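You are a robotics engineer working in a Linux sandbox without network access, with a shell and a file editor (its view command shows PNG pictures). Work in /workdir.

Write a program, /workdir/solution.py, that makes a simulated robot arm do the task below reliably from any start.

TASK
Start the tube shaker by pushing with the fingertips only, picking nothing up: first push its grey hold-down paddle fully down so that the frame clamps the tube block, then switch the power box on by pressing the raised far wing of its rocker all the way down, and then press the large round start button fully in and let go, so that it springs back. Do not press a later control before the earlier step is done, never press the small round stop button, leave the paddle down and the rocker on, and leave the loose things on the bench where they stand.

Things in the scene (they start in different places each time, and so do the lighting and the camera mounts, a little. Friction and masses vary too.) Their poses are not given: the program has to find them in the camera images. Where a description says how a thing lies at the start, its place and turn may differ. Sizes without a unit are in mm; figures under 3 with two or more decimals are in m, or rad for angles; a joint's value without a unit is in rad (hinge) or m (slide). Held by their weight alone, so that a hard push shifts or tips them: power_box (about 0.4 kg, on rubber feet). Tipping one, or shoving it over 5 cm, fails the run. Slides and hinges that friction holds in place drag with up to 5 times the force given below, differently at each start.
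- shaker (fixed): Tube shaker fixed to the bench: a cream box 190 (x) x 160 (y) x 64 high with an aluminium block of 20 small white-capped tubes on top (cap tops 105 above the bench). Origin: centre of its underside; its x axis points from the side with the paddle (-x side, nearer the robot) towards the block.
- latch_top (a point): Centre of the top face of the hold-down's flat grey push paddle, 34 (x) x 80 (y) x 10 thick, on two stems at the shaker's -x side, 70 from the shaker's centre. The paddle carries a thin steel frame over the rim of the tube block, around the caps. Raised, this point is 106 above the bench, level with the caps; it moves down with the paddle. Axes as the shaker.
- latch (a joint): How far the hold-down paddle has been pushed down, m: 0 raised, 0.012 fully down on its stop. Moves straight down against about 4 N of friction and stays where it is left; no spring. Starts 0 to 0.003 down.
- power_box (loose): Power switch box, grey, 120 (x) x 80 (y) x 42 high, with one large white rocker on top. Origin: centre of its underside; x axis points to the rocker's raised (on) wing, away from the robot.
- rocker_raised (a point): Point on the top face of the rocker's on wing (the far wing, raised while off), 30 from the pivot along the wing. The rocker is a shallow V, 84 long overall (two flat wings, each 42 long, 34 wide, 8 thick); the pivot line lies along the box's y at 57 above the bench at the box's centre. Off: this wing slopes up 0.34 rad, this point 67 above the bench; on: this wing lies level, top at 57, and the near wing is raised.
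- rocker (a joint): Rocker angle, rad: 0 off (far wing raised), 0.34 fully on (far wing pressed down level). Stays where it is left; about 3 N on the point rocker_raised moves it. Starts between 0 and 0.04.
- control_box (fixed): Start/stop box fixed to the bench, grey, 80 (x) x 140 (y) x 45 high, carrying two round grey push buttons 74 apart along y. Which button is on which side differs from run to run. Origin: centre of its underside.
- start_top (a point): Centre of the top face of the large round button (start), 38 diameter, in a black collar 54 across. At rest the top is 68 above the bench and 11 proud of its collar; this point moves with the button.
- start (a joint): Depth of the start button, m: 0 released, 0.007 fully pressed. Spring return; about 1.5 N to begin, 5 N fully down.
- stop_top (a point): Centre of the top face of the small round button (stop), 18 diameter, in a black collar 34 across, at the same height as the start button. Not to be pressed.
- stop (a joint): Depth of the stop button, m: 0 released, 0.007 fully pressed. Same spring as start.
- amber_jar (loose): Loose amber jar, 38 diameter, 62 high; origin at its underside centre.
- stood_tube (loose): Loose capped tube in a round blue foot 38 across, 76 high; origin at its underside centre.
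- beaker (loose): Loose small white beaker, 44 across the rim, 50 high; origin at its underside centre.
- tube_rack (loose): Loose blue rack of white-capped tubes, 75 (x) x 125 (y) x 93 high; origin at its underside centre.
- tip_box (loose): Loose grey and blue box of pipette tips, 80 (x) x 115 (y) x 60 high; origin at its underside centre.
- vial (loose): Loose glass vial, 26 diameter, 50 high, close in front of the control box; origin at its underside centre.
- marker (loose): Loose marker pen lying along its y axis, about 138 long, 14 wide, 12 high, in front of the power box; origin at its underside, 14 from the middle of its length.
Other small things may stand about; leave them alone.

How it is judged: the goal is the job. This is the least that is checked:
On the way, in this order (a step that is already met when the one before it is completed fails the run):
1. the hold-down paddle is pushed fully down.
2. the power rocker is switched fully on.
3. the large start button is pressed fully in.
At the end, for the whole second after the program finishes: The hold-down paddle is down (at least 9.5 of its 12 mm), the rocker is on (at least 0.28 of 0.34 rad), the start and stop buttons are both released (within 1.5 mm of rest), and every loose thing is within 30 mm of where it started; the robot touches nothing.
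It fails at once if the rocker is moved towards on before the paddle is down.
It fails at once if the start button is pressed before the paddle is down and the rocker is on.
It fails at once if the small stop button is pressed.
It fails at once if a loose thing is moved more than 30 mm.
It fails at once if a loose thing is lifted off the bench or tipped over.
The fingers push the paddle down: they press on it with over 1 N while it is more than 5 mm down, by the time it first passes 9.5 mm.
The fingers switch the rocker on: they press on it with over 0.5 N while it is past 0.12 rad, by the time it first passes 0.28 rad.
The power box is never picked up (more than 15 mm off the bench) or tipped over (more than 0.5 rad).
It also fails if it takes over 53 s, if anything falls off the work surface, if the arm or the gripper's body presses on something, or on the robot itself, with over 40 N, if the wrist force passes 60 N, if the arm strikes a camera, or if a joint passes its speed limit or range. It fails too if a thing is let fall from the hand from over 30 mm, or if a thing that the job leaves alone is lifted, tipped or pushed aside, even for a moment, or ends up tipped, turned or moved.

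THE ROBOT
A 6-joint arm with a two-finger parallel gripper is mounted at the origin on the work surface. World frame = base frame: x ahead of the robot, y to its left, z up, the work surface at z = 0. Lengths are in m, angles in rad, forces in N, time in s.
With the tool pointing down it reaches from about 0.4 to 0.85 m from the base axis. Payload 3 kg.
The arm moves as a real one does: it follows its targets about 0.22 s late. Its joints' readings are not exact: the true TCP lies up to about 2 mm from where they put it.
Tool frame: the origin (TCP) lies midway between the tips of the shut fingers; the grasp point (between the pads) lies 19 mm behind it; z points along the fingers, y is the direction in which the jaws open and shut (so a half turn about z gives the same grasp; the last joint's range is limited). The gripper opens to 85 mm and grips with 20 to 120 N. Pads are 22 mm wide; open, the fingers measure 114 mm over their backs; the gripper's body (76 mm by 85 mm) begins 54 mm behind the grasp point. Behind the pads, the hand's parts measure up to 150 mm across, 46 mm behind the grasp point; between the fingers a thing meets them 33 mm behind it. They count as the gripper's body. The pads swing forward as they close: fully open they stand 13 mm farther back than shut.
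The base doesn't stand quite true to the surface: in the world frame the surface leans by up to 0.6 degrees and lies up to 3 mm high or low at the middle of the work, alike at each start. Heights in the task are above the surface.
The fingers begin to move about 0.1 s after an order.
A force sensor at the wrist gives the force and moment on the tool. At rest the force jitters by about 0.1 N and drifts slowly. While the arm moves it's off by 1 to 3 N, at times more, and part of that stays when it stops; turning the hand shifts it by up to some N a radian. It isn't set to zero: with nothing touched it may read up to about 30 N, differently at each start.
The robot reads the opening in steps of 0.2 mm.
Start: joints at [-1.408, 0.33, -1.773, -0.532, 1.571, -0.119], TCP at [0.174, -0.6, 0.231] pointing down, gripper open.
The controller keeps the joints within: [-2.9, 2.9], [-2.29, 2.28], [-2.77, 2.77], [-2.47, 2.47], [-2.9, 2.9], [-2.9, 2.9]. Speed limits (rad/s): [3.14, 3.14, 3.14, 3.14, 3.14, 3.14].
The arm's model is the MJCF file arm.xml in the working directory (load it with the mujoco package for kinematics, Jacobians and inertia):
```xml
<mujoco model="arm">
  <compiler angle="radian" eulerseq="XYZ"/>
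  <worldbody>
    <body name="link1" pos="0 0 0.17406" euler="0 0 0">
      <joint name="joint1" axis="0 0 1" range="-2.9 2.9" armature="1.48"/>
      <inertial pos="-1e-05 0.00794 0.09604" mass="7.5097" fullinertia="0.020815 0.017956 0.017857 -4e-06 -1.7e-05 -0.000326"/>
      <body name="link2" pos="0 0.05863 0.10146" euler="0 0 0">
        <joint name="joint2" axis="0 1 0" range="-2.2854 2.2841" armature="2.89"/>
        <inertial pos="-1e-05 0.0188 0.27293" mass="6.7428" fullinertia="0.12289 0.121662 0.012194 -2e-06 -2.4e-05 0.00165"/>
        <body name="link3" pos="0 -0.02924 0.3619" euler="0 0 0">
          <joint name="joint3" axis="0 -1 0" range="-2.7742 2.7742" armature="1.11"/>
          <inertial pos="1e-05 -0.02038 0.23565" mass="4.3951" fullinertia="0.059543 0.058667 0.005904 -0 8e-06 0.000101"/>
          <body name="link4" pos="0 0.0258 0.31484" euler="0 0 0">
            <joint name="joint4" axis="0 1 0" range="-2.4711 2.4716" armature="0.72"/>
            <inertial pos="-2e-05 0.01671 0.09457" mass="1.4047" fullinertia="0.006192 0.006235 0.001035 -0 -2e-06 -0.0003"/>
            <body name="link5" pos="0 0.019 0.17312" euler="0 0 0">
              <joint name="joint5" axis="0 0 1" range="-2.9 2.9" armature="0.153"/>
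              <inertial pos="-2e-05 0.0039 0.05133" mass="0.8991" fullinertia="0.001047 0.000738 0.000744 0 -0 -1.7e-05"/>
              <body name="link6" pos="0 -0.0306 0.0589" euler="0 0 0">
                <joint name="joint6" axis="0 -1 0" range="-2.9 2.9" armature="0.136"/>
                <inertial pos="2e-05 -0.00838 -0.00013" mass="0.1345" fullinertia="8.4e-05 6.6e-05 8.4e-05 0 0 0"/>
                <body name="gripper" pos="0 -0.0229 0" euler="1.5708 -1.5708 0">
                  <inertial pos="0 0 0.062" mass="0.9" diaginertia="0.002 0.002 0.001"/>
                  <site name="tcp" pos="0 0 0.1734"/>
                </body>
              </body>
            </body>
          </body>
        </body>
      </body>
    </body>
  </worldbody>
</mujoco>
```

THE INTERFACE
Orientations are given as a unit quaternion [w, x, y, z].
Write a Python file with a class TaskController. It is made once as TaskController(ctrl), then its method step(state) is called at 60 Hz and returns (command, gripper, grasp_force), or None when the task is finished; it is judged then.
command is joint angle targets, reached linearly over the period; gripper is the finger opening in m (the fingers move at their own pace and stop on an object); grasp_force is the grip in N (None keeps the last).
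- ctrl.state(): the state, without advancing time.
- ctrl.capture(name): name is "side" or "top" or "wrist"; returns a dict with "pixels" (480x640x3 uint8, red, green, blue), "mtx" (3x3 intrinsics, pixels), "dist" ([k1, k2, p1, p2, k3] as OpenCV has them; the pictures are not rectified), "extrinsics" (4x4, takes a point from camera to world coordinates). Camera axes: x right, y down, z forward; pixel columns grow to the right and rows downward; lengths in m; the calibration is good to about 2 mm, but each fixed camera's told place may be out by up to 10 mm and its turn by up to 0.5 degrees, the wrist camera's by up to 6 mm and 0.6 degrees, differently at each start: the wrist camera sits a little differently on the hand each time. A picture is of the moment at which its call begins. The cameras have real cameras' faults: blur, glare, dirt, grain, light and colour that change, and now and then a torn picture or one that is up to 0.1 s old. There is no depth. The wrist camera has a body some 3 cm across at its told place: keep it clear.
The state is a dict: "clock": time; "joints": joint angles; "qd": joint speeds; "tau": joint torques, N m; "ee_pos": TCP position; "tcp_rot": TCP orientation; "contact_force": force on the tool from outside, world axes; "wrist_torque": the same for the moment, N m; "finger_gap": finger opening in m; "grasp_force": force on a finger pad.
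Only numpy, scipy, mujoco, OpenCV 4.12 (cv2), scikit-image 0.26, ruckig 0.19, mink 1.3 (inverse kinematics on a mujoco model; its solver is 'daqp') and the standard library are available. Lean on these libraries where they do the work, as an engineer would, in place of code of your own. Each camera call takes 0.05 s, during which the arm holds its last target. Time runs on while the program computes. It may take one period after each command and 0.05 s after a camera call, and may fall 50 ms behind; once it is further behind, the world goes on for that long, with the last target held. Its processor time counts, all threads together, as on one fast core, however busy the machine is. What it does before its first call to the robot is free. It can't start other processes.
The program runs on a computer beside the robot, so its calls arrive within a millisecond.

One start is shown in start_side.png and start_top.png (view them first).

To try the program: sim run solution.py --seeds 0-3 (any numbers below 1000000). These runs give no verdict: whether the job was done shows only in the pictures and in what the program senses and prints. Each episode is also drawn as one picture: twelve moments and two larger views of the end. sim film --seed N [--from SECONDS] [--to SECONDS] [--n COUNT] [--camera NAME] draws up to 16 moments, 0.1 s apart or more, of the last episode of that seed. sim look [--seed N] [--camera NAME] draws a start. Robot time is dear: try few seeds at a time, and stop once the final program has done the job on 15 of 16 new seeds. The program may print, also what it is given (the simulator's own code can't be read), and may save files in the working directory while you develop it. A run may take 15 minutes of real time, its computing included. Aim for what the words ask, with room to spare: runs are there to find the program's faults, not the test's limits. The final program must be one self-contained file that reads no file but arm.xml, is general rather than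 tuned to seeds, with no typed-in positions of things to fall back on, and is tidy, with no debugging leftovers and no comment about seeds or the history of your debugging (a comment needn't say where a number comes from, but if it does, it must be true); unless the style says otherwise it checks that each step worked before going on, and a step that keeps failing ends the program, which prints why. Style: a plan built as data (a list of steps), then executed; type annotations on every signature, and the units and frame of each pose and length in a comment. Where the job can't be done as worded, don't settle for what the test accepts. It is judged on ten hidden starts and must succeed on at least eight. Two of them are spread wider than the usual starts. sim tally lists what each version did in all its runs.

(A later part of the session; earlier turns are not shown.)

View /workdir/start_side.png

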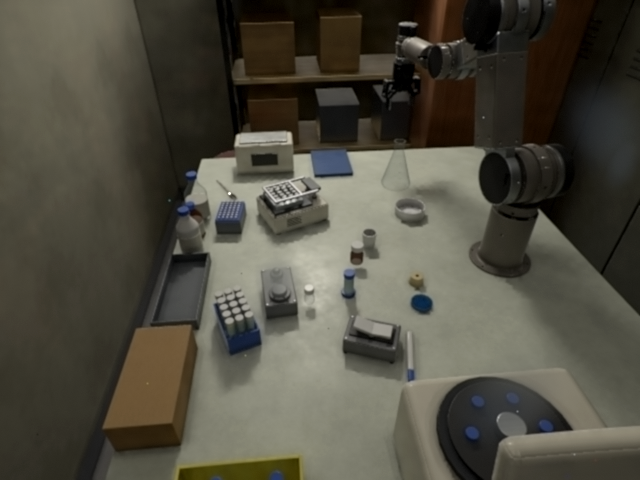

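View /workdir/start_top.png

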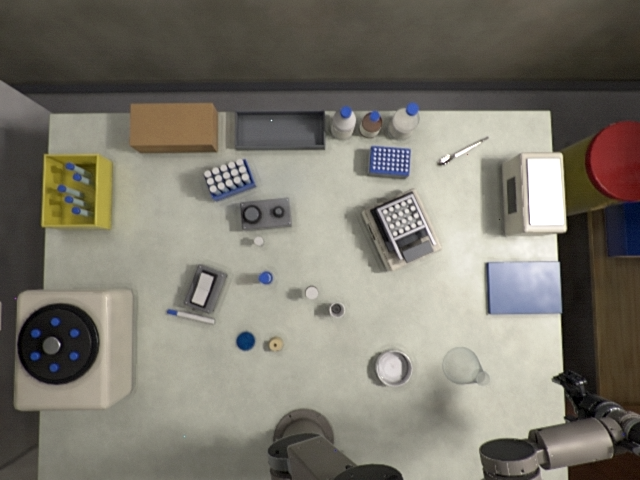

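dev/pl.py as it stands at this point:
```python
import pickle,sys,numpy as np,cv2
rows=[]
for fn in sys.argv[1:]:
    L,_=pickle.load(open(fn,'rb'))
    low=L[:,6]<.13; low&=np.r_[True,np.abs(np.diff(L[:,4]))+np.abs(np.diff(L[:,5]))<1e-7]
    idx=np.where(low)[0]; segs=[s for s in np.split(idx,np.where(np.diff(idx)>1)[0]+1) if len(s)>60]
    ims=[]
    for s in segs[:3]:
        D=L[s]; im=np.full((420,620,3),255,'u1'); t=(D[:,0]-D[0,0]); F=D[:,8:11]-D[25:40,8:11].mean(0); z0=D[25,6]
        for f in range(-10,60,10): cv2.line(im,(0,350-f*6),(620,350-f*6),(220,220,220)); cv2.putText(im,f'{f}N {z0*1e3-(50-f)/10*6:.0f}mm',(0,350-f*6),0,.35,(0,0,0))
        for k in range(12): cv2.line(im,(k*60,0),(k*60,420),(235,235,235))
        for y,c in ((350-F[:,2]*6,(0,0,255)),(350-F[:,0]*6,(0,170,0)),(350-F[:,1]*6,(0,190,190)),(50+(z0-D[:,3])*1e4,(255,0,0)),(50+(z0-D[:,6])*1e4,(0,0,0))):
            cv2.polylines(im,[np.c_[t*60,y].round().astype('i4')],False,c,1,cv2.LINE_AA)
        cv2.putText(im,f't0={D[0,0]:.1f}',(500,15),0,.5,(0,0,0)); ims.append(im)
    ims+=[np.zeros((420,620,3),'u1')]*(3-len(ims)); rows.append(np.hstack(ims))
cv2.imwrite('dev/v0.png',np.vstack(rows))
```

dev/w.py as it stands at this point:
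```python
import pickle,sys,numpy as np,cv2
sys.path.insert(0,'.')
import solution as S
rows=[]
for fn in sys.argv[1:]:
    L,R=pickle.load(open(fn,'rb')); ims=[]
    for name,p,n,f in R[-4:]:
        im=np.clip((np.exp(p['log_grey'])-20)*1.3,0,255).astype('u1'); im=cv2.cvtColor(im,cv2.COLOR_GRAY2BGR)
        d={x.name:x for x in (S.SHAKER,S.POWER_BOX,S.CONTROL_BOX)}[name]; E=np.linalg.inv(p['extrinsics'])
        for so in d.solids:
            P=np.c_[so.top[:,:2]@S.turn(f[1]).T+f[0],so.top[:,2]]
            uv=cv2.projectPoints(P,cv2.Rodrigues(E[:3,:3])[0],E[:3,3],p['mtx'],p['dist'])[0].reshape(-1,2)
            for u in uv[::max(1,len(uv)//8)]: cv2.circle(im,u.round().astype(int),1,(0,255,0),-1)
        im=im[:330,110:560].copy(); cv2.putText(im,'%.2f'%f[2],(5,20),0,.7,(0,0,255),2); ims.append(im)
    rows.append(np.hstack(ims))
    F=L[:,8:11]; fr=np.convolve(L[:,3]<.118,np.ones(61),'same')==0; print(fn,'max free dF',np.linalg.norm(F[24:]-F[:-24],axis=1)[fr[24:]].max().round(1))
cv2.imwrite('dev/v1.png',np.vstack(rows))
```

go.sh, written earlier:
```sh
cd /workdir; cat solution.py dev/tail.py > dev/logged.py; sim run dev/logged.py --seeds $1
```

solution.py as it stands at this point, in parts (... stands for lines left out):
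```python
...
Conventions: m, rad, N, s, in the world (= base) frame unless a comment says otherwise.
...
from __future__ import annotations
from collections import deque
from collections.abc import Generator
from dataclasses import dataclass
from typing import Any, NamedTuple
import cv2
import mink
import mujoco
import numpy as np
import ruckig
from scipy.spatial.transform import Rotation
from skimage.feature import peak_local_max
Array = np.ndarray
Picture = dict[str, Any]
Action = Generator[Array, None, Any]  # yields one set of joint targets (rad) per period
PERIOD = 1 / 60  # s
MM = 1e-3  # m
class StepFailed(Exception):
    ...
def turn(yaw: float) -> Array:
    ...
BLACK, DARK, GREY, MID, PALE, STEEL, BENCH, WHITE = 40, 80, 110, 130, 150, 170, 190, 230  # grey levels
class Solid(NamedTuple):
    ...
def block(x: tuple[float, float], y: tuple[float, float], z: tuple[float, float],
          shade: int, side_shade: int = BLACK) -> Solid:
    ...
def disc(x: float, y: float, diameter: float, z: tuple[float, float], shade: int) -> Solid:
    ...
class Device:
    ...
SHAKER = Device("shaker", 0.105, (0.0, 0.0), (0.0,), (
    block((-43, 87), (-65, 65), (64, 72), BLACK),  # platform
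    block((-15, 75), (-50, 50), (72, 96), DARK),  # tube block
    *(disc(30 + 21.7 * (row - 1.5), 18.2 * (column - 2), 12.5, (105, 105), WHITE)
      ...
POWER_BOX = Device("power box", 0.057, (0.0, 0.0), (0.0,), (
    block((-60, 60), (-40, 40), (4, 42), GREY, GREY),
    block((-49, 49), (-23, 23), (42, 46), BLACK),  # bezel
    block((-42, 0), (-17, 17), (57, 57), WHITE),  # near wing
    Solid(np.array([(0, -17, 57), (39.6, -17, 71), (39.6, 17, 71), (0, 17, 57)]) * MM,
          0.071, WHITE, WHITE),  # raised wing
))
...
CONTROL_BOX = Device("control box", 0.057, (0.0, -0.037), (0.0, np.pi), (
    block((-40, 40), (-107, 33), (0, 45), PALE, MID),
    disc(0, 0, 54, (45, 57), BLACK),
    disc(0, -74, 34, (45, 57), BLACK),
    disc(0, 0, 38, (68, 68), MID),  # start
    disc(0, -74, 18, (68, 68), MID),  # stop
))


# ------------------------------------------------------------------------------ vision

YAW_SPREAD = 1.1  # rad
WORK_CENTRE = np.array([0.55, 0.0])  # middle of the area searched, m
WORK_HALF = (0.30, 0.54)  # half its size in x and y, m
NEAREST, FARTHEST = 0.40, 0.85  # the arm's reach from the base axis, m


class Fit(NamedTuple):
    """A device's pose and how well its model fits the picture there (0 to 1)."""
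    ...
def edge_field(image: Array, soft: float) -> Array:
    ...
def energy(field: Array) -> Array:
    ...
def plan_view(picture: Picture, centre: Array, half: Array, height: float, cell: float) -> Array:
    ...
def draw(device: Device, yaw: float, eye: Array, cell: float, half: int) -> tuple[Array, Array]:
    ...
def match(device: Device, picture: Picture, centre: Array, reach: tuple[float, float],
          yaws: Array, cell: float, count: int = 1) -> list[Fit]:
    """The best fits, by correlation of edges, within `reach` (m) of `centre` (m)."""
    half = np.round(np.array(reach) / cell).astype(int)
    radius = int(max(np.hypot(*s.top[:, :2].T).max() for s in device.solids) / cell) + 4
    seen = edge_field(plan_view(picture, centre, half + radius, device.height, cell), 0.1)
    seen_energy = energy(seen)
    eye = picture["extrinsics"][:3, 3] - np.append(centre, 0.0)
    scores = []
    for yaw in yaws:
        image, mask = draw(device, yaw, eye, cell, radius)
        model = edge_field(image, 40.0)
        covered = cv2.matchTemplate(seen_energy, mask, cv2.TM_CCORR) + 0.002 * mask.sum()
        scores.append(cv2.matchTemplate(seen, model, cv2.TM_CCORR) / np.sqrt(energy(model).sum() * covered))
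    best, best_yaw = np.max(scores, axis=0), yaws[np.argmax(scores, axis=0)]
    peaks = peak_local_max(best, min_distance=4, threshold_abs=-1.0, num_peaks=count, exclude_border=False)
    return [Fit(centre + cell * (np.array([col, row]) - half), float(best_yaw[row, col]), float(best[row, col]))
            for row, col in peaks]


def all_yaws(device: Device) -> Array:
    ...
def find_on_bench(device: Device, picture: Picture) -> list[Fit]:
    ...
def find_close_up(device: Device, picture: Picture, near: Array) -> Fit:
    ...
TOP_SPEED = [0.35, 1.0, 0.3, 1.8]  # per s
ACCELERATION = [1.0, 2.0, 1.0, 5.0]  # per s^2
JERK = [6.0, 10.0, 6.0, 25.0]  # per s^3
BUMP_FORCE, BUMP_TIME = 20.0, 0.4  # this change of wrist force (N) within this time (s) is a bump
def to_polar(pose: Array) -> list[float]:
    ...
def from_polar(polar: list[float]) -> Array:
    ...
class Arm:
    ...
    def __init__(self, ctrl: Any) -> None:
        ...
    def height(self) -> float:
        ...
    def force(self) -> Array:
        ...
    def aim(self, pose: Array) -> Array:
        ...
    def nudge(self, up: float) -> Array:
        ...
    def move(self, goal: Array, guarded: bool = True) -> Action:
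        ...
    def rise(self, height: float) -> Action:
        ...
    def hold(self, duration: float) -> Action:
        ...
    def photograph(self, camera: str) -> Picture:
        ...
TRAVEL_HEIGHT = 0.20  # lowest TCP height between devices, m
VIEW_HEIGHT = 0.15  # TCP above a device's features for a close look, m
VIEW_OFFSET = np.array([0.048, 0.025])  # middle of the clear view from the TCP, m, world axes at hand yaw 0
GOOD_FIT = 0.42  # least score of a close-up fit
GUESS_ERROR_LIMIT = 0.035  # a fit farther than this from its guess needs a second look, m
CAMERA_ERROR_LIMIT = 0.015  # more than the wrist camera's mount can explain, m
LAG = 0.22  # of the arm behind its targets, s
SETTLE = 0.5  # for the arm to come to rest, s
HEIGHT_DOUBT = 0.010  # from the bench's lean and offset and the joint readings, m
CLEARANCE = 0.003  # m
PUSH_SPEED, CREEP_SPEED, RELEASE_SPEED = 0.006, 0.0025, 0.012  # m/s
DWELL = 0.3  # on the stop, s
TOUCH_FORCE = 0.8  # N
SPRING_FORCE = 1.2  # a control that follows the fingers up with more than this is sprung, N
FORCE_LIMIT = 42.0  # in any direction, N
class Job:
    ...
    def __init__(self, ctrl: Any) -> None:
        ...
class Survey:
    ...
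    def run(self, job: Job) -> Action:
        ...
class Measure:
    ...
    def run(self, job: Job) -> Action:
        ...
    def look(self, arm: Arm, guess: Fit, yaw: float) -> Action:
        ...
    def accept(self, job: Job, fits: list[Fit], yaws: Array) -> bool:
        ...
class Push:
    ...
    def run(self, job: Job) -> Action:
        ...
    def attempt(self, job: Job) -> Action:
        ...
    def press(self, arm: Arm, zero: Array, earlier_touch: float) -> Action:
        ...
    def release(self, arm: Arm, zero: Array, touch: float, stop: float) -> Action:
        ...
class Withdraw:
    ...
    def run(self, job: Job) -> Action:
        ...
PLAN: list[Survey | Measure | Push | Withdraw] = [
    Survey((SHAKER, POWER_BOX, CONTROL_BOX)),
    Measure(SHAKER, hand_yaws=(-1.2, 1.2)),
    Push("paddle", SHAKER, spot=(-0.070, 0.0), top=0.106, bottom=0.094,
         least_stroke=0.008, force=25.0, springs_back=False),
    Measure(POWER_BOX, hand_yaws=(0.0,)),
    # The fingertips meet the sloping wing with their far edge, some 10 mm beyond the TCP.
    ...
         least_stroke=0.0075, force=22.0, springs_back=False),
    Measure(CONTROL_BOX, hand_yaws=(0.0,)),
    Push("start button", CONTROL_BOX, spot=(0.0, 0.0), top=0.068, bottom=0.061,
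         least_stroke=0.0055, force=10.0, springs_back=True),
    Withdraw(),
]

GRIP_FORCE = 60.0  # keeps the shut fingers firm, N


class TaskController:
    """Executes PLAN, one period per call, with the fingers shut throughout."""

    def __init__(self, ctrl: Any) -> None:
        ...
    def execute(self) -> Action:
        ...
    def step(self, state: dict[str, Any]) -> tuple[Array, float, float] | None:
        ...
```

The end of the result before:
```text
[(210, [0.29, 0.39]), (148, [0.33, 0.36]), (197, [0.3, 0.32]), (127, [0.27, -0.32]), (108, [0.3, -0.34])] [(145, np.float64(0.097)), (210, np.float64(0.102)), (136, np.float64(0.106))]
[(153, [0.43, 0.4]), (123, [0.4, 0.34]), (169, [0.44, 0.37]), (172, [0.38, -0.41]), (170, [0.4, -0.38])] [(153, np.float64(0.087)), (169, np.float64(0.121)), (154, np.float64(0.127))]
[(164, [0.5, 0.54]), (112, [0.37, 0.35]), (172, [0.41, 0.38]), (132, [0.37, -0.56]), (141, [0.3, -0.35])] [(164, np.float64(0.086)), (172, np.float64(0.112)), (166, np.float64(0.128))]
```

```bash
cd /workdir; mv dev/data/run_* dev/old; for s in 210 153 127 106; do sh dev/go.sh $s & done; wait
```

```text
seed 210: ran (39.56 s, 2.56 s of it while the program computed)
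  peaks (forces smoothed over 0.04 s; joint_speed as a share of its limit): {'wrist_N': 35.28, 'joint_speed': 0.57}
  printed:
       top shaker [([0.364, 0.348], 0.0, 0.81), ([0.696, 0.25], -0.3, 0.32)]
       top power box [([0.64, -0.046], -0.1, 0.77), ([0.716, -0.236], 0.0, 0.37)]
       top control box [([0.39, -0.214], 0.2, 0.79), ([0.362, -0.024], 0.3, 0.49)]
       close shaker [0.3615 0.365 ] 0.03 0.77
       close shaker [0.3675 0.359 ] 0.03 0.78
    shaker: at [0.3657 0.3632] m, yaw 0.03 rad, fit 0.78
    paddle: pushed 9.7 mm onto its stop, 0.1 N on the way up
       close power box [ 0.6385 -0.0335] -0.12 0.73
    power box: at [ 0.6417 -0.0303] m, yaw -0.12 rad, fit 0.73
    rocker: pushed 10.8 mm onto its stop, -0.0 N on the way up
       close control box [ 0.388  -0.2015] 0.23 0.72
    control box: at [ 0.3912 -0.1983] m, yaw 0.23 rad, fit 0.72
    start button: pushed 7.2 mm onto its stop, 2.5 N on the way up
    done: the shaker is started
       log dev/data/run_1799220744_1066.pkl cam err [-3.2 -3.2]
seed 106: ran (38.77 s, 2.85 s of it while the program computed)
  peaks (forces smoothed over 0.04 s; joint_speed as a share of its limit): {'wrist_N': 40.69, 'joint_speed': 0.57}
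  printed:
       top shaker [([0.614, -0.211], 0.4, 0.81), ([0.656, -0.192], 0.4, 0.39)]
       top power box [([0.666, 0.068], -0.3, 0.78), ([0.352, 0.479], 0.1, 0.42)]
       top control box [([0.41, 0.322], 3.34, 0.52), ([0.269, 0.07], 2.84, 0.43)]
       close shaker [ 0.614  -0.2075] 0.43 0.77
       close shaker [ 0.615  -0.2075] 0.43 0.79
    shaker: at [ 0.6145 -0.2073] m, yaw 0.43 rad, fit 0.79
    paddle: pushed 10.3 mm onto its stop, -0.1 N on the way up
       close power box [0.667 0.073] -0.3 0.66
    power box: at [0.667  0.0735] m, yaw -0.30 rad, fit 0.66
    rocker: pushed 12.1 mm onto its stop, 0.0 N on the way up
       close control box [0.409  0.3265] 3.32 0.58
    control box: at [0.409 0.327] m, yaw 3.32 rad, fit 0.58
    start button: pushed 7.2 mm onto its stop, 2.5 N on the way up
    done: the shaker is started
       log dev/data/run_1799220745_3902.pkl cam err [ 0.  -0.5]
seed 127: ran (38.63 s, 2.66 s of it while the program computed)
  peaks (forces smoothed over 0.04 s; joint_speed as a share of its limit): {'wrist_N': 37.31, 'joint_speed': 0.56}
  printed:
       top shaker [([0.358, -0.347], 0.1, 0.8), ([0.728, 0.261], -0.1, 0.32)]
       top power box [([0.514, -0.044], 0.5, 0.75), ([0.478, 0.306], 0.7, 0.4)]
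       top control box [([0.498, 0.324], -0.4, 0.82), ([0.286, 0.16], 0.0, 0.42)]
       close shaker [ 0.36   -0.3485] 0.05 0.76
       close shaker [ 0.355  -0.3525] 0.05 0.75
    shaker: at [ 0.3583 -0.3515] m, yaw 0.05 rad, fit 0.75
    paddle: pushed 10.6 mm onto its stop, -0.1 N on the way up
       close power box [ 0.511 -0.049] 0.45 0.69
    power box: at [ 0.5131 -0.0517] m, yaw 0.45 rad, fit 0.69
    rocker: pushed 12.3 mm onto its stop, -0.0 N on the way up
       close control box [0.493 0.317] -0.37 0.7
    control box: at [0.4951 0.3143] m, yaw -0.37 rad, fit 0.70
    start button: pushed 7.2 mm onto its stop, 2.5 N on the way up
    done: the shaker is started
       log dev/data/run_1799220745_5662.pkl cam err [-2.1  2.7]
seed 210 drawn, picture: /workdir/pics/film_13_210.png
1 run
seed 106 drawn, picture: /workdir/pics/film_12_106.png
1 run
seed 127 drawn, picture: /workdir/pics/film_11_127.png
1 run
seed 153: ran (40.81 s, 2.84 s of it while the program computed)
  peaks (forces smoothed over 0.04 s; joint_speed as a share of its limit): {'wrist_N': 36.83, 'joint_speed': 0.57}
  printed:
       top shaker [([0.542, 0.056], 0.6, 0.75), ([0.851, 0.008], 0.0, 0.32)]
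       top power box [([0.4, 0.39], 0.3, 0.85), ([0.584, -0.29], -0.7, 0.37)]
       top control box [([0.564, -0.27], 0.3, 0.77), ([0.278, 0.085], 2.94, 0.4)]
       close shaker [0.539 0.044] 0.65 0.76
       close shaker [0.543 0.045] 0.63 0.79
    shaker: at [0.5408 0.0453] m, yaw 0.63 rad, fit 0.79
    paddle: pushed 11.5 mm onto its stop, -0.2 N on the way up
       close power box [0.3965 0.3785] 0.33 0.71
    power box: at [0.396  0.3806] m, yaw 0.33 rad, fit 0.71
    rocker: pushed 10.9 mm onto its stop, 0.0 N on the way up
       close control box [ 0.5625 -0.2835] 0.28 0.63
    control box: at [ 0.562  -0.2814] m, yaw 0.28 rad, fit 0.63
    start button: pushed 7.2 mm onto its stop, 2.7 N on the way up
    done: the shaker is started
       log dev/data/run_1799220747_2739.pkl cam err [ 0.5 -2.1]
seed 153 drawn, picture: /workdir/pics/film_10_153.png
1 run
```

View /workdir/pics/film_13_210.png

View /workdir/pics/film_10_153.png

```bash
cd /workdir; python dev/pl.py dev/data/run_*; python dev/w.py dev/data/run_*; cat solution.py | sed -n 195,500p
```

View /workdir/dev/v0.png

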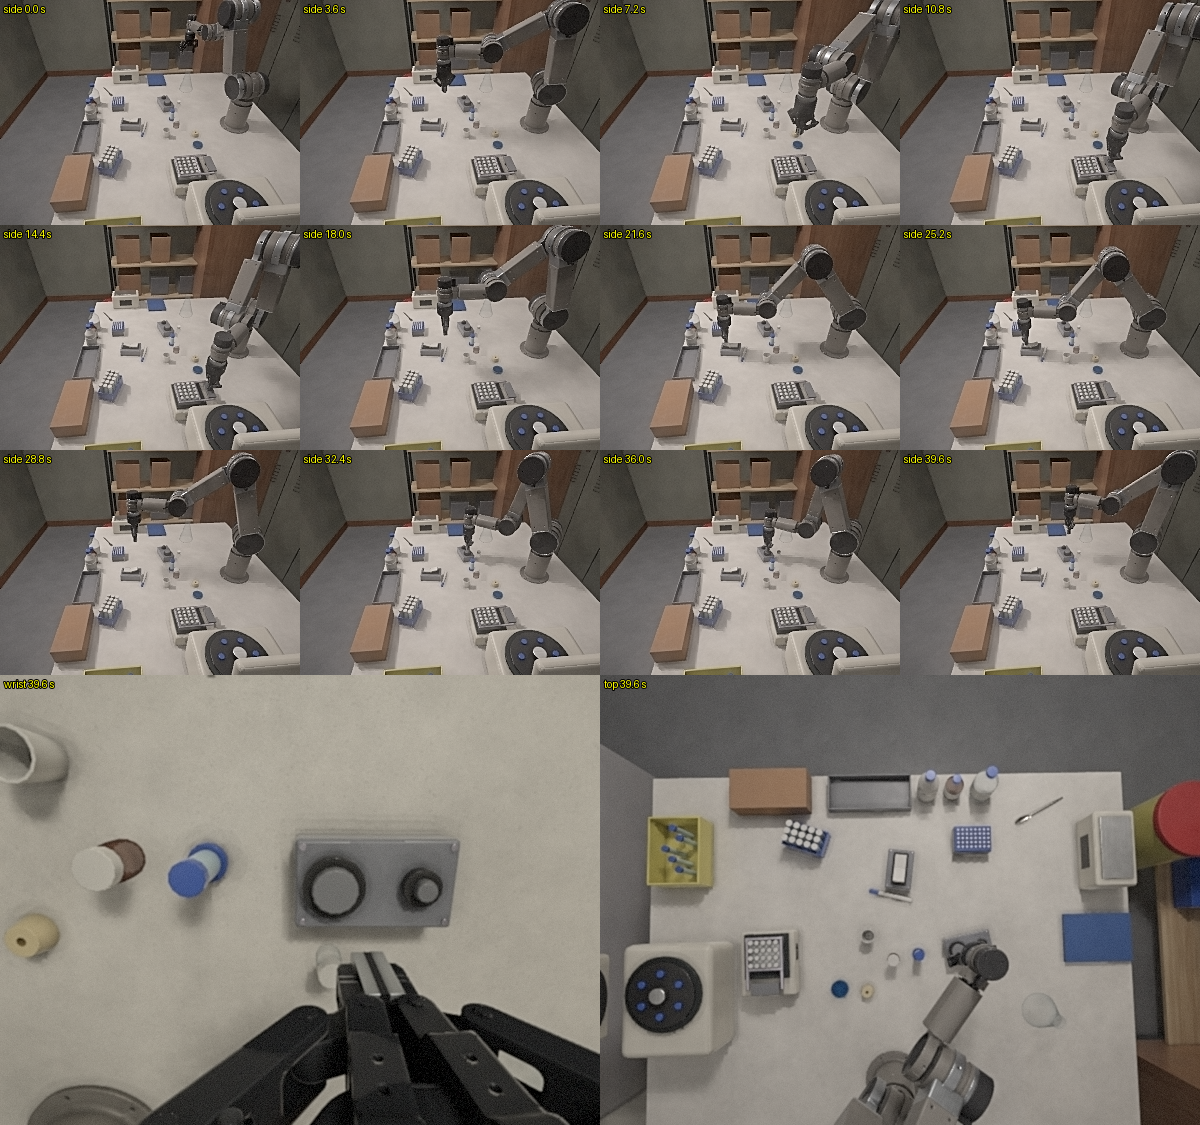

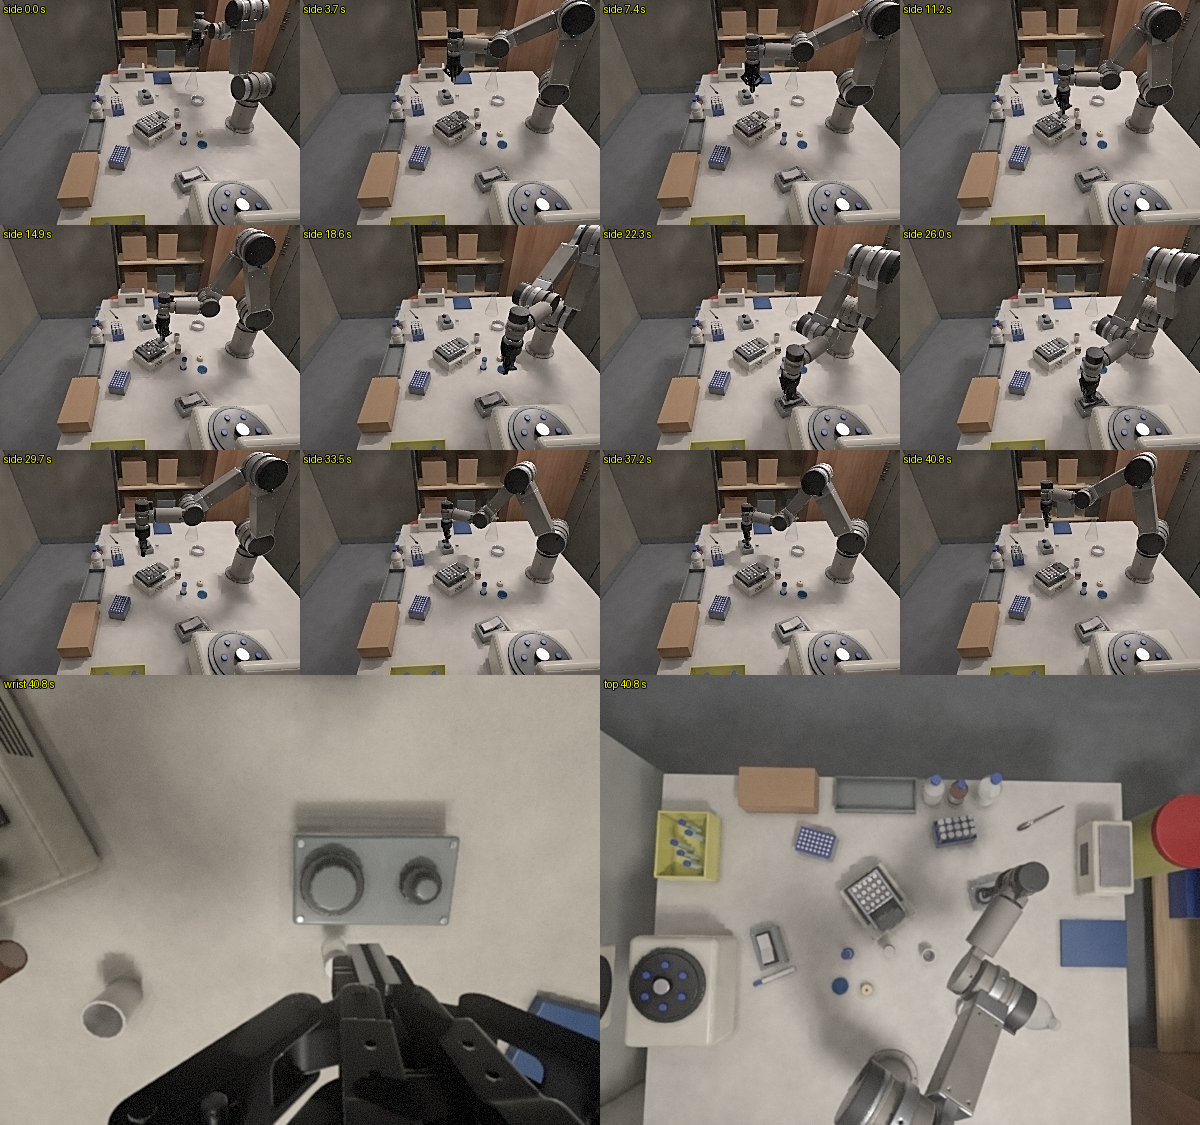

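```text
dev/data/run_1799220744_1066.pkl max free dF 4.9
dev/data/run_1799220745_3902.pkl max free dF 4.7
dev/data/run_1799220745_5662.pkl max free dF 6.1
dev/data/run_1799220747_2739.pkl max free dF 4.5
    return np.concatenate([h + np.arange(-YAW_SPREAD, YAW_SPREAD + 0.01, 0.1) for h in device.headings])


def find_on_bench(device: Device, picture: Picture) -> list[Fit]:
    """The likeliest distinct places of the device in a top picture, best first."""
    yaws = all_yaws(device)
    rough = [fit for fit in match(device, picture, WORK_CENTRE, WORK_HALF, yaws, 4 * MM, count=8)
             if np.linalg.norm(fit.xy) < FARTHEST]
    fits = [fit for guess in rough for fit in match(device, picture, guess.xy, (0.015, 0.015), yaws, 2.5 * MM)]
    distinct: list[Fit] = []
    for fit in sorted(fits, key=lambda f: -f.score):
        if all(np.linalg.norm(fit.xy - other.xy) > 0.04 for other in distinct):
            distinct.append(fit)
    return distinct


def find_close_up(device: Device, picture: Picture, near: Array) -> Fit:
    """The device's pose in a wrist picture, given its rough place `near` (m)."""
    fits = [Fit(near, 0.0, 0.0)]
    for guess in match(device, picture, near, (0.05, 0.05), all_yaws(device), 2 * MM):
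        yaws = guess.yaw + np.linspace(-0.075, 0.075, 7)
        for height_error in np.linspace(-0.012, 0.012, 5):  # of the camera above the bench, m
            extrinsics = np.array(picture["extrinsics"])
            extrinsics[2, 3] += height_error
            fits += match(device, {**picture, "extrinsics": extrinsics}, guess.xy, (0.006, 0.006), yaws, MM)
    return max(fits, key=lambda fit: fit.score)


# --------------------------------------------------------------------------------- arm

# Limits on distance from the base axis (m), bearing (rad), height (m) and joint 6 (rad).
TOP_SPEED = [0.35, 1.0, 0.3, 1.8]  # per s
ACCELERATION = [1.0, 2.0, 1.0, 5.0]  # per s^2
JERK = [6.0, 10.0, 6.0, 25.0]  # per s^3
BUMP_FORCE, BUMP_TIME = 20.0, 0.4  # this change of wrist force (N) within this time (s) is a bump


def to_polar(pose: Array) -> list[float]:
    """A hand pose as [radius (m), bearing (rad), z (m), yaw relative to the bearing (rad)]."""
    bearing = np.arctan2(pose[1], pose[0])
    return [np.hypot(pose[0], pose[1]), bearing, pose[2], pose[3] - bearing]


def from_polar(polar: list[float]) -> Array:
    """The hand pose that to_polar describes."""
    radius, bearing, z, twist = polar
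    return np.array([radius * np.cos(bearing), radius * np.sin(bearing), z, bearing + twist])


class Arm:
    """Hand motions, as generators of joint targets, and the robot's senses."""

    def __init__(self, ctrl: Any) -> None:
        model = mujoco.MjModel.from_xml_path("arm.xml")
        self.ctrl = ctrl
        self.kinematics = mink.Configuration(model)
        self.limits = [mink.ConfigurationLimit(model)]
        self.task = mink.FrameTask("tcp", "site", position_cost=1.0, orientation_cost=0.3)
        self.state: dict[str, Any] = ctrl.state()
        self.joints = np.array(self.state["joints"])  # the last targets, rad
        x_axis = Rotation.from_quat(self.state["tcp_rot"], scalar_first=True).apply([1, 0, 0])
        self.pose = np.append(self.state["ee_pos"], np.arctan2(x_axis[1], x_axis[0]))  # commanded hand pose

    @property
    def height(self) -> float:
        """The measured height of the TCP, m."""
        return float(self.state["ee_pos"][2])

    @property
    def force(self) -> Array:
        """The force on the tool, N, world axes, not zeroed."""
        return np.array(self.state["contact_force"])

    def aim(self, pose: Array) -> Array:
        """Command a hand pose next to the last one; returns its joint targets (rad)."""
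        rotation = mink.SO3.from_z_radians(pose[3]) @ mink.SO3.from_x_radians(np.pi)
        self.task.set_target(mink.SE3.from_rotation_and_translation(rotation, pose[:3]))
        self.kinematics.update(self.joints)
        for _ in range(2):
            change = mink.solve_ik(self.kinematics, [self.task], 1.0, "daqp", 1e-6, limits=self.limits)
            self.kinematics.integrate_inplace(change, 1.0)
        if np.abs(self.kinematics.q - self.joints).max() > 2.8 * PERIOD:
            raise StepFailed(f"the arm cannot follow the path at {np.round(pose, 3)}")
        self.pose, self.joints = pose, self.kinematics.q.copy()
        return self.joints

    def nudge(self, up: float) -> Array:
        """Shift the commanded hand pose up by a small length (m); returns its joint targets (rad)."""
        return self.aim(self.pose + [0, 0, up, 0])

    def move(self, goal: Array, guarded: bool = True) -> Action:
        """Swing about the base to a hand pose; a guarded move stops if the hand bumps."""
        request, path = ruckig.InputParameter(4), ruckig.Trajectory(4)
        request.current_position, request.target_position = to_polar(self.pose), to_polar(goal)
        request.max_velocity, request.max_acceleration, request.max_jerk = TOP_SPEED, ACCELERATION, JERK
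        request.synchronization = ruckig.Synchronization.Phase
        ruckig.Ruckig(4).calculate(request, path)
        recent: deque[Array] = deque(maxlen=round(BUMP_TIME / PERIOD))
        for time in np.arange(PERIOD, path.duration + PERIOD, PERIOD):
            recent.append(self.force)
            if guarded and np.linalg.norm(recent[-1] - recent[0]) > BUMP_FORCE:
                raise StepFailed("the hand bumped into something")
            yield self.aim(from_polar(path.at_time(min(time, path.duration))[0]))

    def rise(self, height: float) -> Action:
        """Lift the hand straight up to `height` (m), if it is lower."""
        if self.pose[2] < height - MM:
            yield from self.move(np.array([*self.pose[:2], height, self.pose[3]]), guarded=False)

    def hold(self, duration: float) -> Action:
        """Stand for `duration` (s); returns the mean force on the tool (N, not zeroed)."""
        forces = []
        for _ in range(round(duration / PERIOD)):
            yield self.joints
            forces.append(self.force)
        return np.mean(forces, axis=0)

    def photograph(self, camera: str) -> Picture:
        """The median of three pictures, which removes a torn one. The arm must be at rest."""
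        shots = [self.ctrl.capture(camera) for _ in range(3)]
        a, b, c = (cv2.cvtColor(shot["pixels"], cv2.COLOR_RGB2GRAY) for shot in shots)
        median = np.clip(c, np.minimum(a, b), np.maximum(a, b))
        return {**shots[-1], "log_grey": np.log(median.astype(np.float32) + 20)}


# ------------------------------------------------------------------------------- steps

TRAVEL_HEIGHT = 0.20  # lowest TCP height between devices, m
VIEW_HEIGHT = 0.15  # TCP above a device's features for a close look, m
VIEW_OFFSET = np.array([0.048, 0.025])  # middle of the clear view from the TCP, m, world axes at hand yaw 0
GOOD_FIT = 0.42  # least score of a close-up fit
GUESS_ERROR_LIMIT = 0.035  # a fit farther than this from its guess needs a second look, m
CAMERA_ERROR_LIMIT = 0.015  # more than the wrist camera's mount can explain, m
LAG = 0.22  # of the arm behind its targets, s
SETTLE = 0.5  # for the arm to come to rest, s

HEIGHT_DOUBT = 0.010  # from the bench's lean and offset and the joint readings, m
CLEARANCE = 0.003  # m
PUSH_SPEED, CREEP_SPEED, RELEASE_SPEED = 0.006, 0.0025, 0.012  # m/s
DWELL = 0.3  # on the stop, s
TOUCH_FORCE = 0.8  # N
SPRING_FORCE = 1.2  # a control that follows the fingers up with more than this is sprung, N
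FORCE_LIMIT = 42.0  # in any direction, N


class Job:
    """The arm and what is known about the scene so far."""

    def __init__(self, ctrl: Any) -> None:
        self.arm = Arm(ctrl)
        self.guesses: dict[Device, list[Fit]] = {}
        self.places: dict[Device, Fit] = {}
        self.touches: dict[str, float] = {}  # TCP height at which each control was met, m
        self.camera_error = np.zeros(2)  # seen minus true place, m, world axes at hand yaw 0


@dataclass(frozen=True)
class Survey:
    """Find the devices roughly with the top camera."""

    devices: tuple[Device, ...]

    def run(self, job: Job) -> Action:
        yield from job.arm.hold(0.1)
        picture = job.arm.photograph("top")
        for device in self.devices:
            job.guesses[device] = find_on_bench(device, picture)[:3]
            if not job.guesses[device]:
                raise StepFailed(f"the top camera does not show the {device.name}")


@dataclass(frozen=True)
class Measure:
    """Measure a device with the wrist camera, from each of the given hand yaws (rad).

    The camera's mounting error turns with the hand, so two or more yaws also reveal that
    error, which is then taken off all later measurements.
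    """

    device: Device
    hand_yaws: tuple[float, ...]

    def run(self, job: Job) -> Action:
        for guess in job.guesses[self.device]:
            for extra_turn in (0.0, 0.5):
                fits = []
                yaws = np.array(self.hand_yaws) + extra_turn * np.sign(guess.xy[1])
                for yaw in yaws:
                    fit = yield from self.look(job.arm, guess, yaw)
                    if fit.score < GOOD_FIT:
                        break
                    surprise, guess = np.linalg.norm(fit.xy - guess.xy), fit
                    if surprise > GUESS_ERROR_LIMIT:
                        break
                    fits.append(fit)
                if len(fits) == len(yaws) and self.accept(job, fits, yaws):
                    return
                print(f"no clear view of the {self.device.name} near {np.round(guess.xy, 3)}")
        raise StepFailed(f"the wrist camera cannot make out the {self.device.name}")

    def look(self, arm: Arm, guess: Fit, yaw: float) -> Action:
        """Bring the camera over the guess with the hand at `yaw` (rad); returns the fit."""
        centre = guess.xy + turn(guess.yaw) @ self.device.centre
        xy = centre - turn(yaw) @ VIEW_OFFSET
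        xy *= max(1.0, NEAREST / np.linalg.norm(xy))
        yield from arm.rise(TRAVEL_HEIGHT)
        yield from arm.move(np.array([*xy, self.device.height + VIEW_HEIGHT, yaw]))
        yield from arm.hold(SETTLE)
        return find_close_up(self.device, arm.photograph("wrist"), guess.xy)

    def accept(self, job: Job, fits: list[Fit], yaws: Array) -> bool:
        """Record the device's pose, unless the views contradict each other."""
        if len(fits) > 1:
            system = np.vstack([np.hstack([np.eye(2), turn(yaw)]) for yaw in yaws])
            error = np.linalg.lstsq(system, np.concatenate([fit.xy for fit in fits]))[0][2:]
            if np.linalg.norm(error) > CAMERA_ERROR_LIMIT or np.ptp([fit.yaw for fit in fits]) > 0.1:
                return False
            job.camera_error = error
        place = fits[-1]._replace(xy=fits[-1].xy - turn(yaws[-1]) @ job.camera_error)
        job.places[self.device] = place
        print(f"{self.device.name}: at {np.round(place.xy, 4)} m, yaw {place.yaw:.2f} rad, fit {place.score:.2f}")
        return True


@dataclass(frozen=True)
class Push:
    """Push a control straight down onto its stop, let go, and check by feel that it worked."""

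    name: str
    device: Device
    spot: tuple[float, float]  # where the TCP goes, m, device frame
    top: float  # height at which the fingertips meet the control, m above the bench
    bottom: float  # their height with the control on its stop, m above the bench
    least_stroke: float  # a shorter way from touch to stop means the push failed, m
    force: float  # more than the control can resist with short of its stop, N
    springs_back: bool

    def run(self, job: Job) -> Action:
        try:
            yield from self.attempt(job)
        except StepFailed as failure:
            print(f"{failure}; measuring again")
            yield from Measure(self.device, hand_yaws=(0.0,)).run(job)
            yield from self.attempt(job)

    def attempt(self, job: Job) -> Action:
        """One push, from anywhere above the device."""
        arm, place = job.arm, job.places[self.device]
        xy = place.xy + turn(place.yaw) @ self.spot
        yaw = (place.yaw + np.pi / 2) % np.pi - np.pi / 2
        yield from arm.move(np.array([*xy, self.top + HEIGHT_DOUBT + CLEARANCE, yaw]))
        yield from arm.hold(SETTLE)
        zero = yield from arm.hold(0.15)

        touch, stop = yield from self.press(arm, zero, job.touches.get(self.name, -np.inf))
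        job.touches[self.name] = touch
        if touch - stop < self.least_stroke or abs(stop - self.bottom) > HEIGHT_DOUBT + CLEARANCE:
            raise StepFailed(f"the {self.name} stopped after {(touch - stop) / MM:.1f} mm, at z = {stop:.3f} m")
        spring = yield from self.release(arm, zero, touch, stop)
        if (spring > SPRING_FORCE) != self.springs_back:
            raise StepFailed(f"the {self.name} did not {'spring back' if self.springs_back else 'stay down'}")
        print(f"{self.name}: pushed {(touch - stop) / MM:.1f} mm onto its stop, {spring:.1f} N on the way up")

    def press(self, arm: Arm, zero: Array, earlier_touch: float) -> Action:
        """Go down until the stop is felt; returns the TCP heights (m) of touch and stop.

        zero: the force reading with nothing touched, N. earlier_touch: from an earlier
        attempt, which may have moved the control already, m.
        """
        last_free, speed = arm.height, PUSH_SPEED
        while (force := arm.force - zero)[2] < self.force:
            if np.linalg.norm(force) > FORCE_LIMIT or arm.height < self.bottom - HEIGHT_DOUBT - CLEARANCE:
                raise StepFailed(f"the fingers did not find the stop of the {self.name}")
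            if force[2] < TOUCH_FORCE:
                last_free = arm.height
            near_stop = arm.pose[2] < max(last_free, earlier_touch) - self.least_stroke
            speed = CREEP_SPEED if near_stop else PUSH_SPEED
            yield arm.nudge(-speed * PERIOD)
        yield arm.nudge(speed * LAG)  # takes back the travel that the arm has yet to make
        yield from arm.hold(DWELL)
        return max(last_free, earlier_touch), arm.height

    def release(self, arm: Arm, zero: Array, touch: float, stop: float) -> Action:
        """Rise from `stop` to `touch` (m); returns the force (N) with which the control follows."""
        forces = []
        while arm.height < touch - MM and arm.pose[2] < touch + 0.02:
            yield arm.nudge(RELEASE_SPEED * PERIOD)
            if arm.height > stop + 2.5 * MM:
                forces.append(arm.force[2] - zero[2])
        if not forces:
            raise StepFailed(f"the fingers did not come off the {self.name}")
        return float(np.median(forces))


@dataclass(frozen=True)
class Withdraw:
    """Lift the hand clear of everything."""

    def run(self, job: Job) -> Action:
        yield from job.arm.rise(TRAVEL_HEIGHT)
        yield from job.arm.hold(SETTLE)


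PLAN: list[Survey | Measure | Push | Withdraw] = [
    Survey((SHAKER, POWER_BOX, CONTROL_BOX)),
    Measure(SHAKER, hand_yaws=(-1.2, 1.2)),
```

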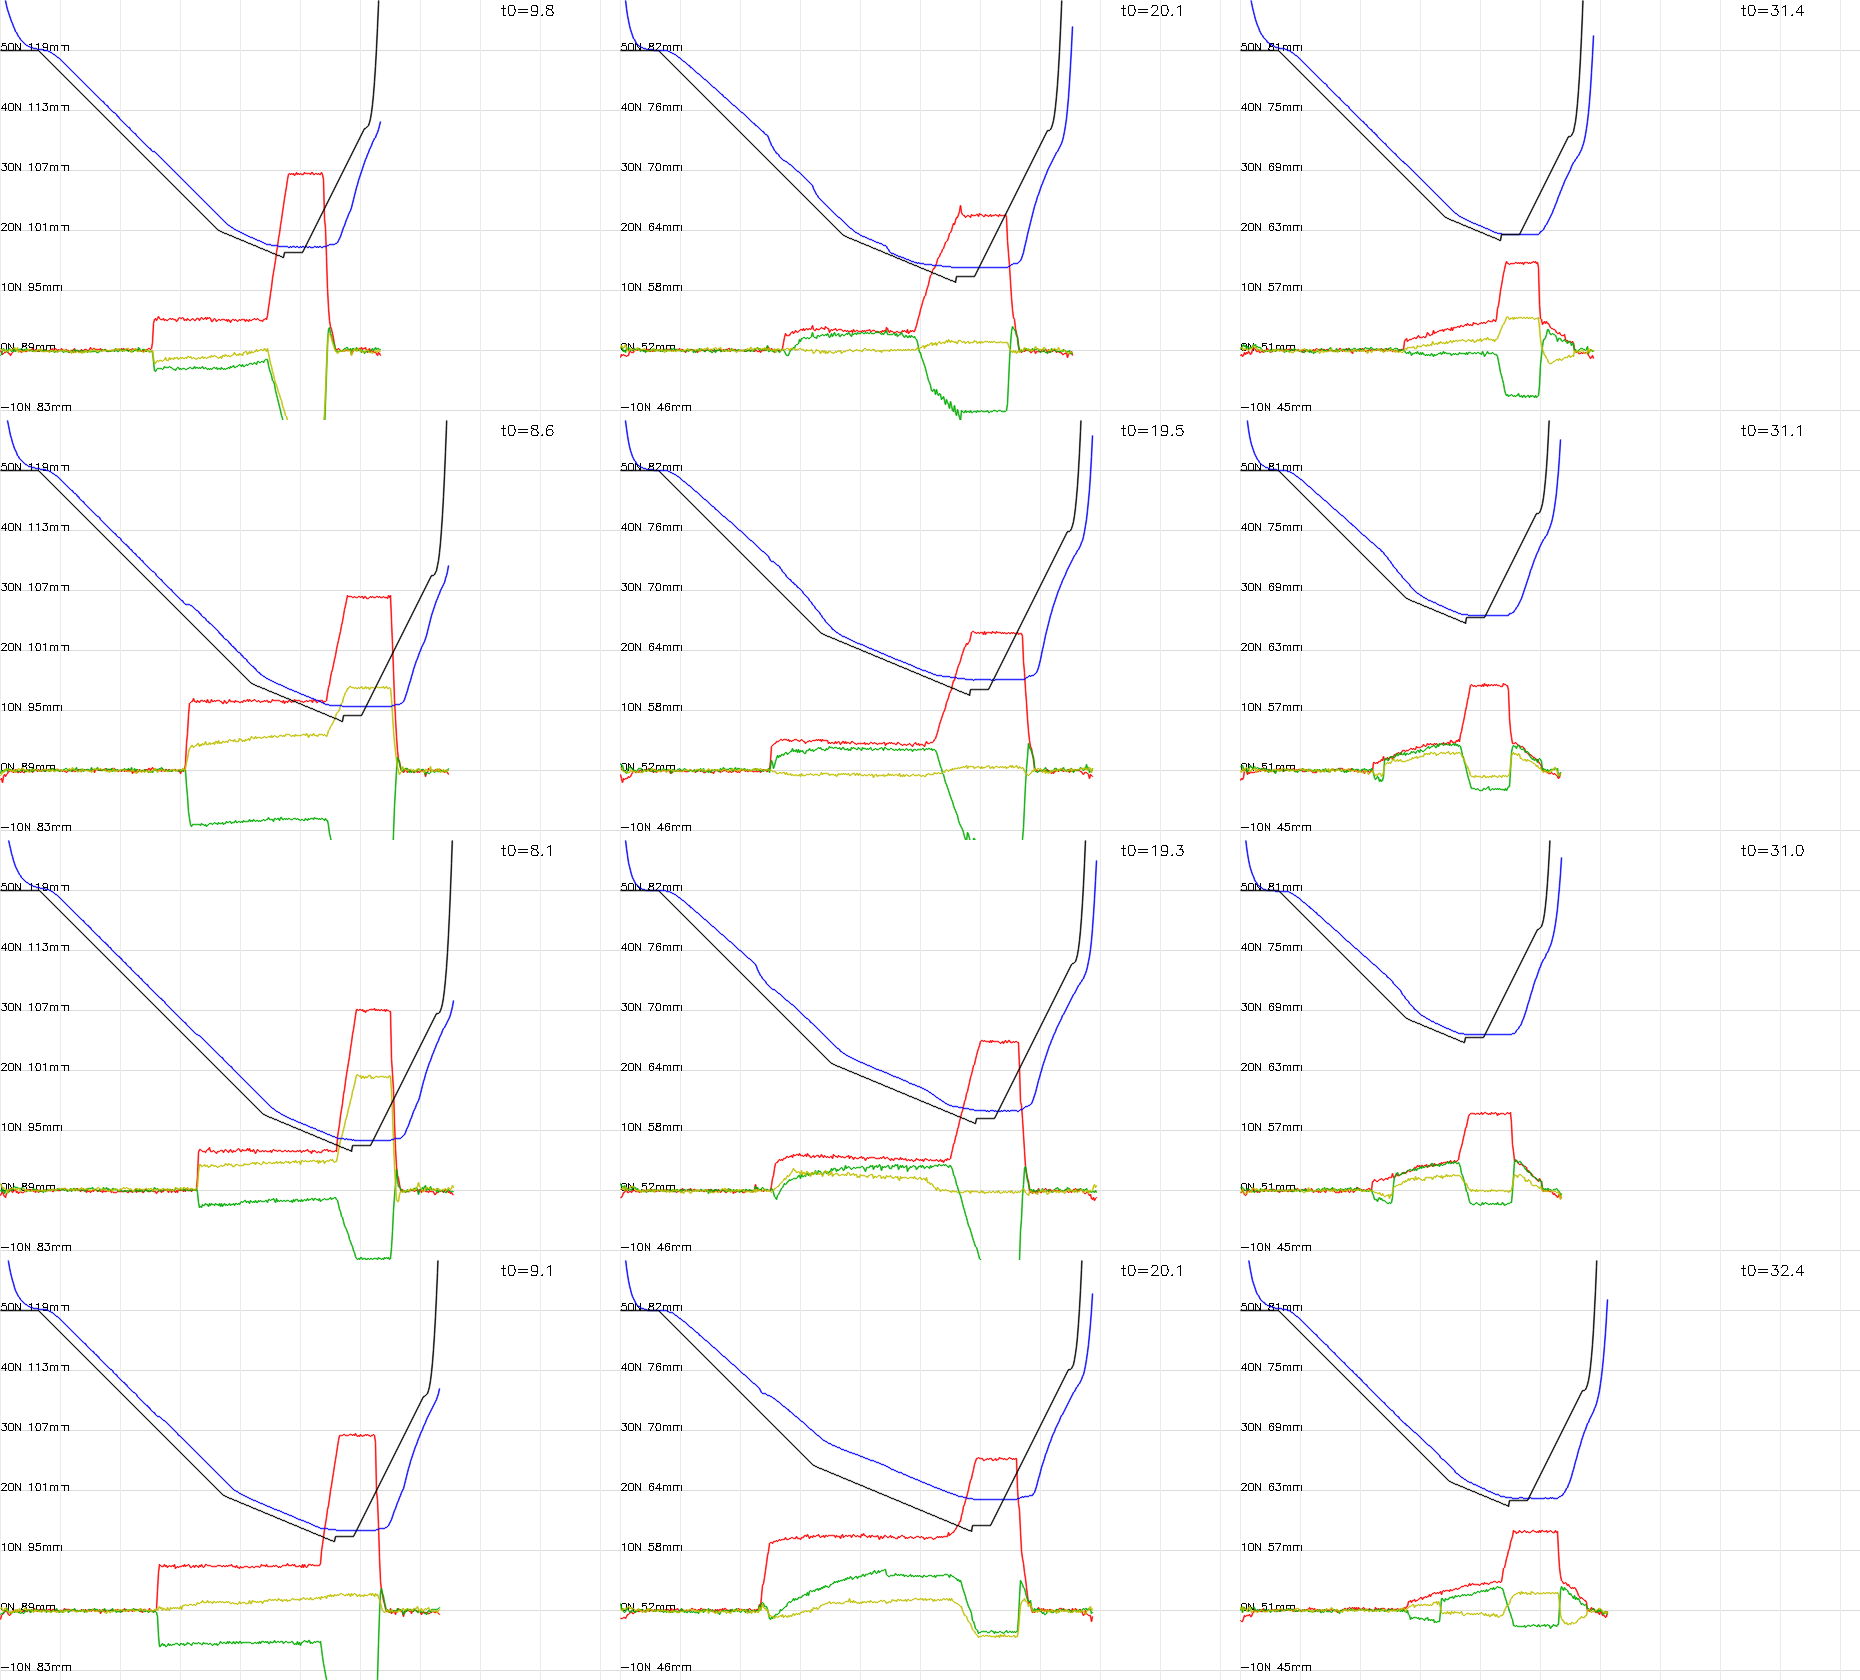

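```bash
cd /workdir; python - <<'E'
s=open('solution.py').read()
s=s.replace("GRIP_FORCE = 60.0","GRIP_FORCE = 30.0")
s=s.replace("> 2.8 * PERIOD","> JOINT_SPEED * PERIOD").replace("BUMP_FORCE, BUMP_TIME =","JOINT_SPEED = 2.8  # never commanded faster, rad/s\nBUMP_FORCE, BUMP_TIME =")
s=s.replace("device.height, cell), 0.1)","device.height, cell), SEEN_EDGE)").replace("edge_field(image, 40.0)","edge_field(image, DRAWN_EDGE)")
s=s.replace("+ 0.002 * mask.sum()","+ GRAIN * mask.sum()")
s=s.replace("YAW_SPREAD = 1.1  # rad\n","""SEEN_EDGE, DRAWN_EDGE = 0.1, 40.0  # slope of a clear edge per cell: in log brightness, in grey levels
GRAIN = 0.002  # edge energy per cell that is always allowed for, so that blank areas score low
YAW_SPREAD = 1.1  # rad
""")
s=s.replace("    surprise, guess = np.linalg.norm(fit.xy - guess.xy), fit\n                    if surprise >","    guess_error, guess = np.linalg.norm(fit.xy - guess.xy), fit\n                    if guess_error >")
s=s.replace("CLEARANCE = 0.003  # m","CLEARANCE = 0.003  # kept beyond that doubt, m")
s=s.replace("# more than the control can resist with short of its stop, N","# more than its friction or spring can give, so only its stop can, N")
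s=s.replace('''        """One push, from anywhere above the device."""''','''        """One push, starting from the viewpoint above the device."""''')
s=s.replace("        yaw = (place.yaw + np.pi / 2) % np.pi - np.pi / 2\n","        yaw = (place.yaw + np.pi / 2) % np.pi - np.pi / 2  # square to the device, camera outwards, rad\n")
open('solution.py','w').write(s)
E
cat solution.py dev/tail.py > dev/inject.py; cat >> dev/inject.py <<'E'
class _Shift:
    def run(s,job):
        p=job.places[SHAKER]; job.places[SHAKER]=p._replace(xy=p.xy+turn(p.yaw)@[.088,0]); yield from job.arm.hold(.02)
PLAN.insert(5,Measure(POWER_BOX,(0.0,))); PLAN.insert(2,_Shift())
E
mv dev/data/run_* dev/old; sim run dev/inject.py --seeds 7; python - <<'E'
import pickle,glob
L,_=pickle.load(open(glob.glob('dev/data/run_*')[0],'rb')); print('gap after 5s',L[L[:,0]>5,14].max())
E
```

```text
seed 7: ran (47.0 s, 2.68 s of it while the program computed)
  peaks (forces smoothed over 0.04 s; joint_speed as a share of its limit): {'wrist_N': 47.05, 'joint_speed': 0.57}
  printed:
       top shaker [([0.518, -0.216], 0.1, 0.79), ([0.564, -0.211], 0.1, 0.38)]
       top power box [([0.418, 0.298], -0.1, 0.85), ([0.349, 0.483], 0.0, 0.4)]
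       top control box [([0.532, 0.098], 3.24, 0.76), ([0.489, 0.106], 2.64, 0.44)]
       close shaker [ 0.521 -0.213] 0.13 0.76
       close shaker [ 0.518 -0.216] 0.13 0.79
    shaker: at [ 0.5201 -0.2151] m, yaw 0.13 rad, fit 0.79
    the paddle stopped after 0.2 mm, at z = 0.107 m; measuring again
       close shaker [ 0.518 -0.214] 0.13 0.81
    shaker: at [ 0.5196 -0.2156] m, yaw 0.13 rad, fit 0.81
    paddle: pushed 11.6 mm onto its stop, 0.0 N on the way up
       close power box [0.42   0.3005] -0.1 0.8
    power box: at [0.4216 0.2989] m, yaw -0.10 rad, fit 0.80
    rocker: pushed 12.3 mm onto its stop, -0.1 N on the way up
       close power box [0.417  0.3005] -0.1 0.8
    power box: at [0.4186 0.2989] m, yaw -0.10 rad, fit 0.80
       close control box [0.5345 0.1005] 3.29 0.72
    control box: at [0.5361 0.0989] m, yaw 3.29 rad, fit 0.72
    start button: pushed 7.2 mm onto its stop, 2.1 N on the way up
    done: the shaker is started
       log dev/data/run_1799220832_9271.pkl cam err [-1.6  1.6]
seed 7 drawn, picture: /workdir/pics/film_14_7.png
1 run
gap after 5s 0.0
```

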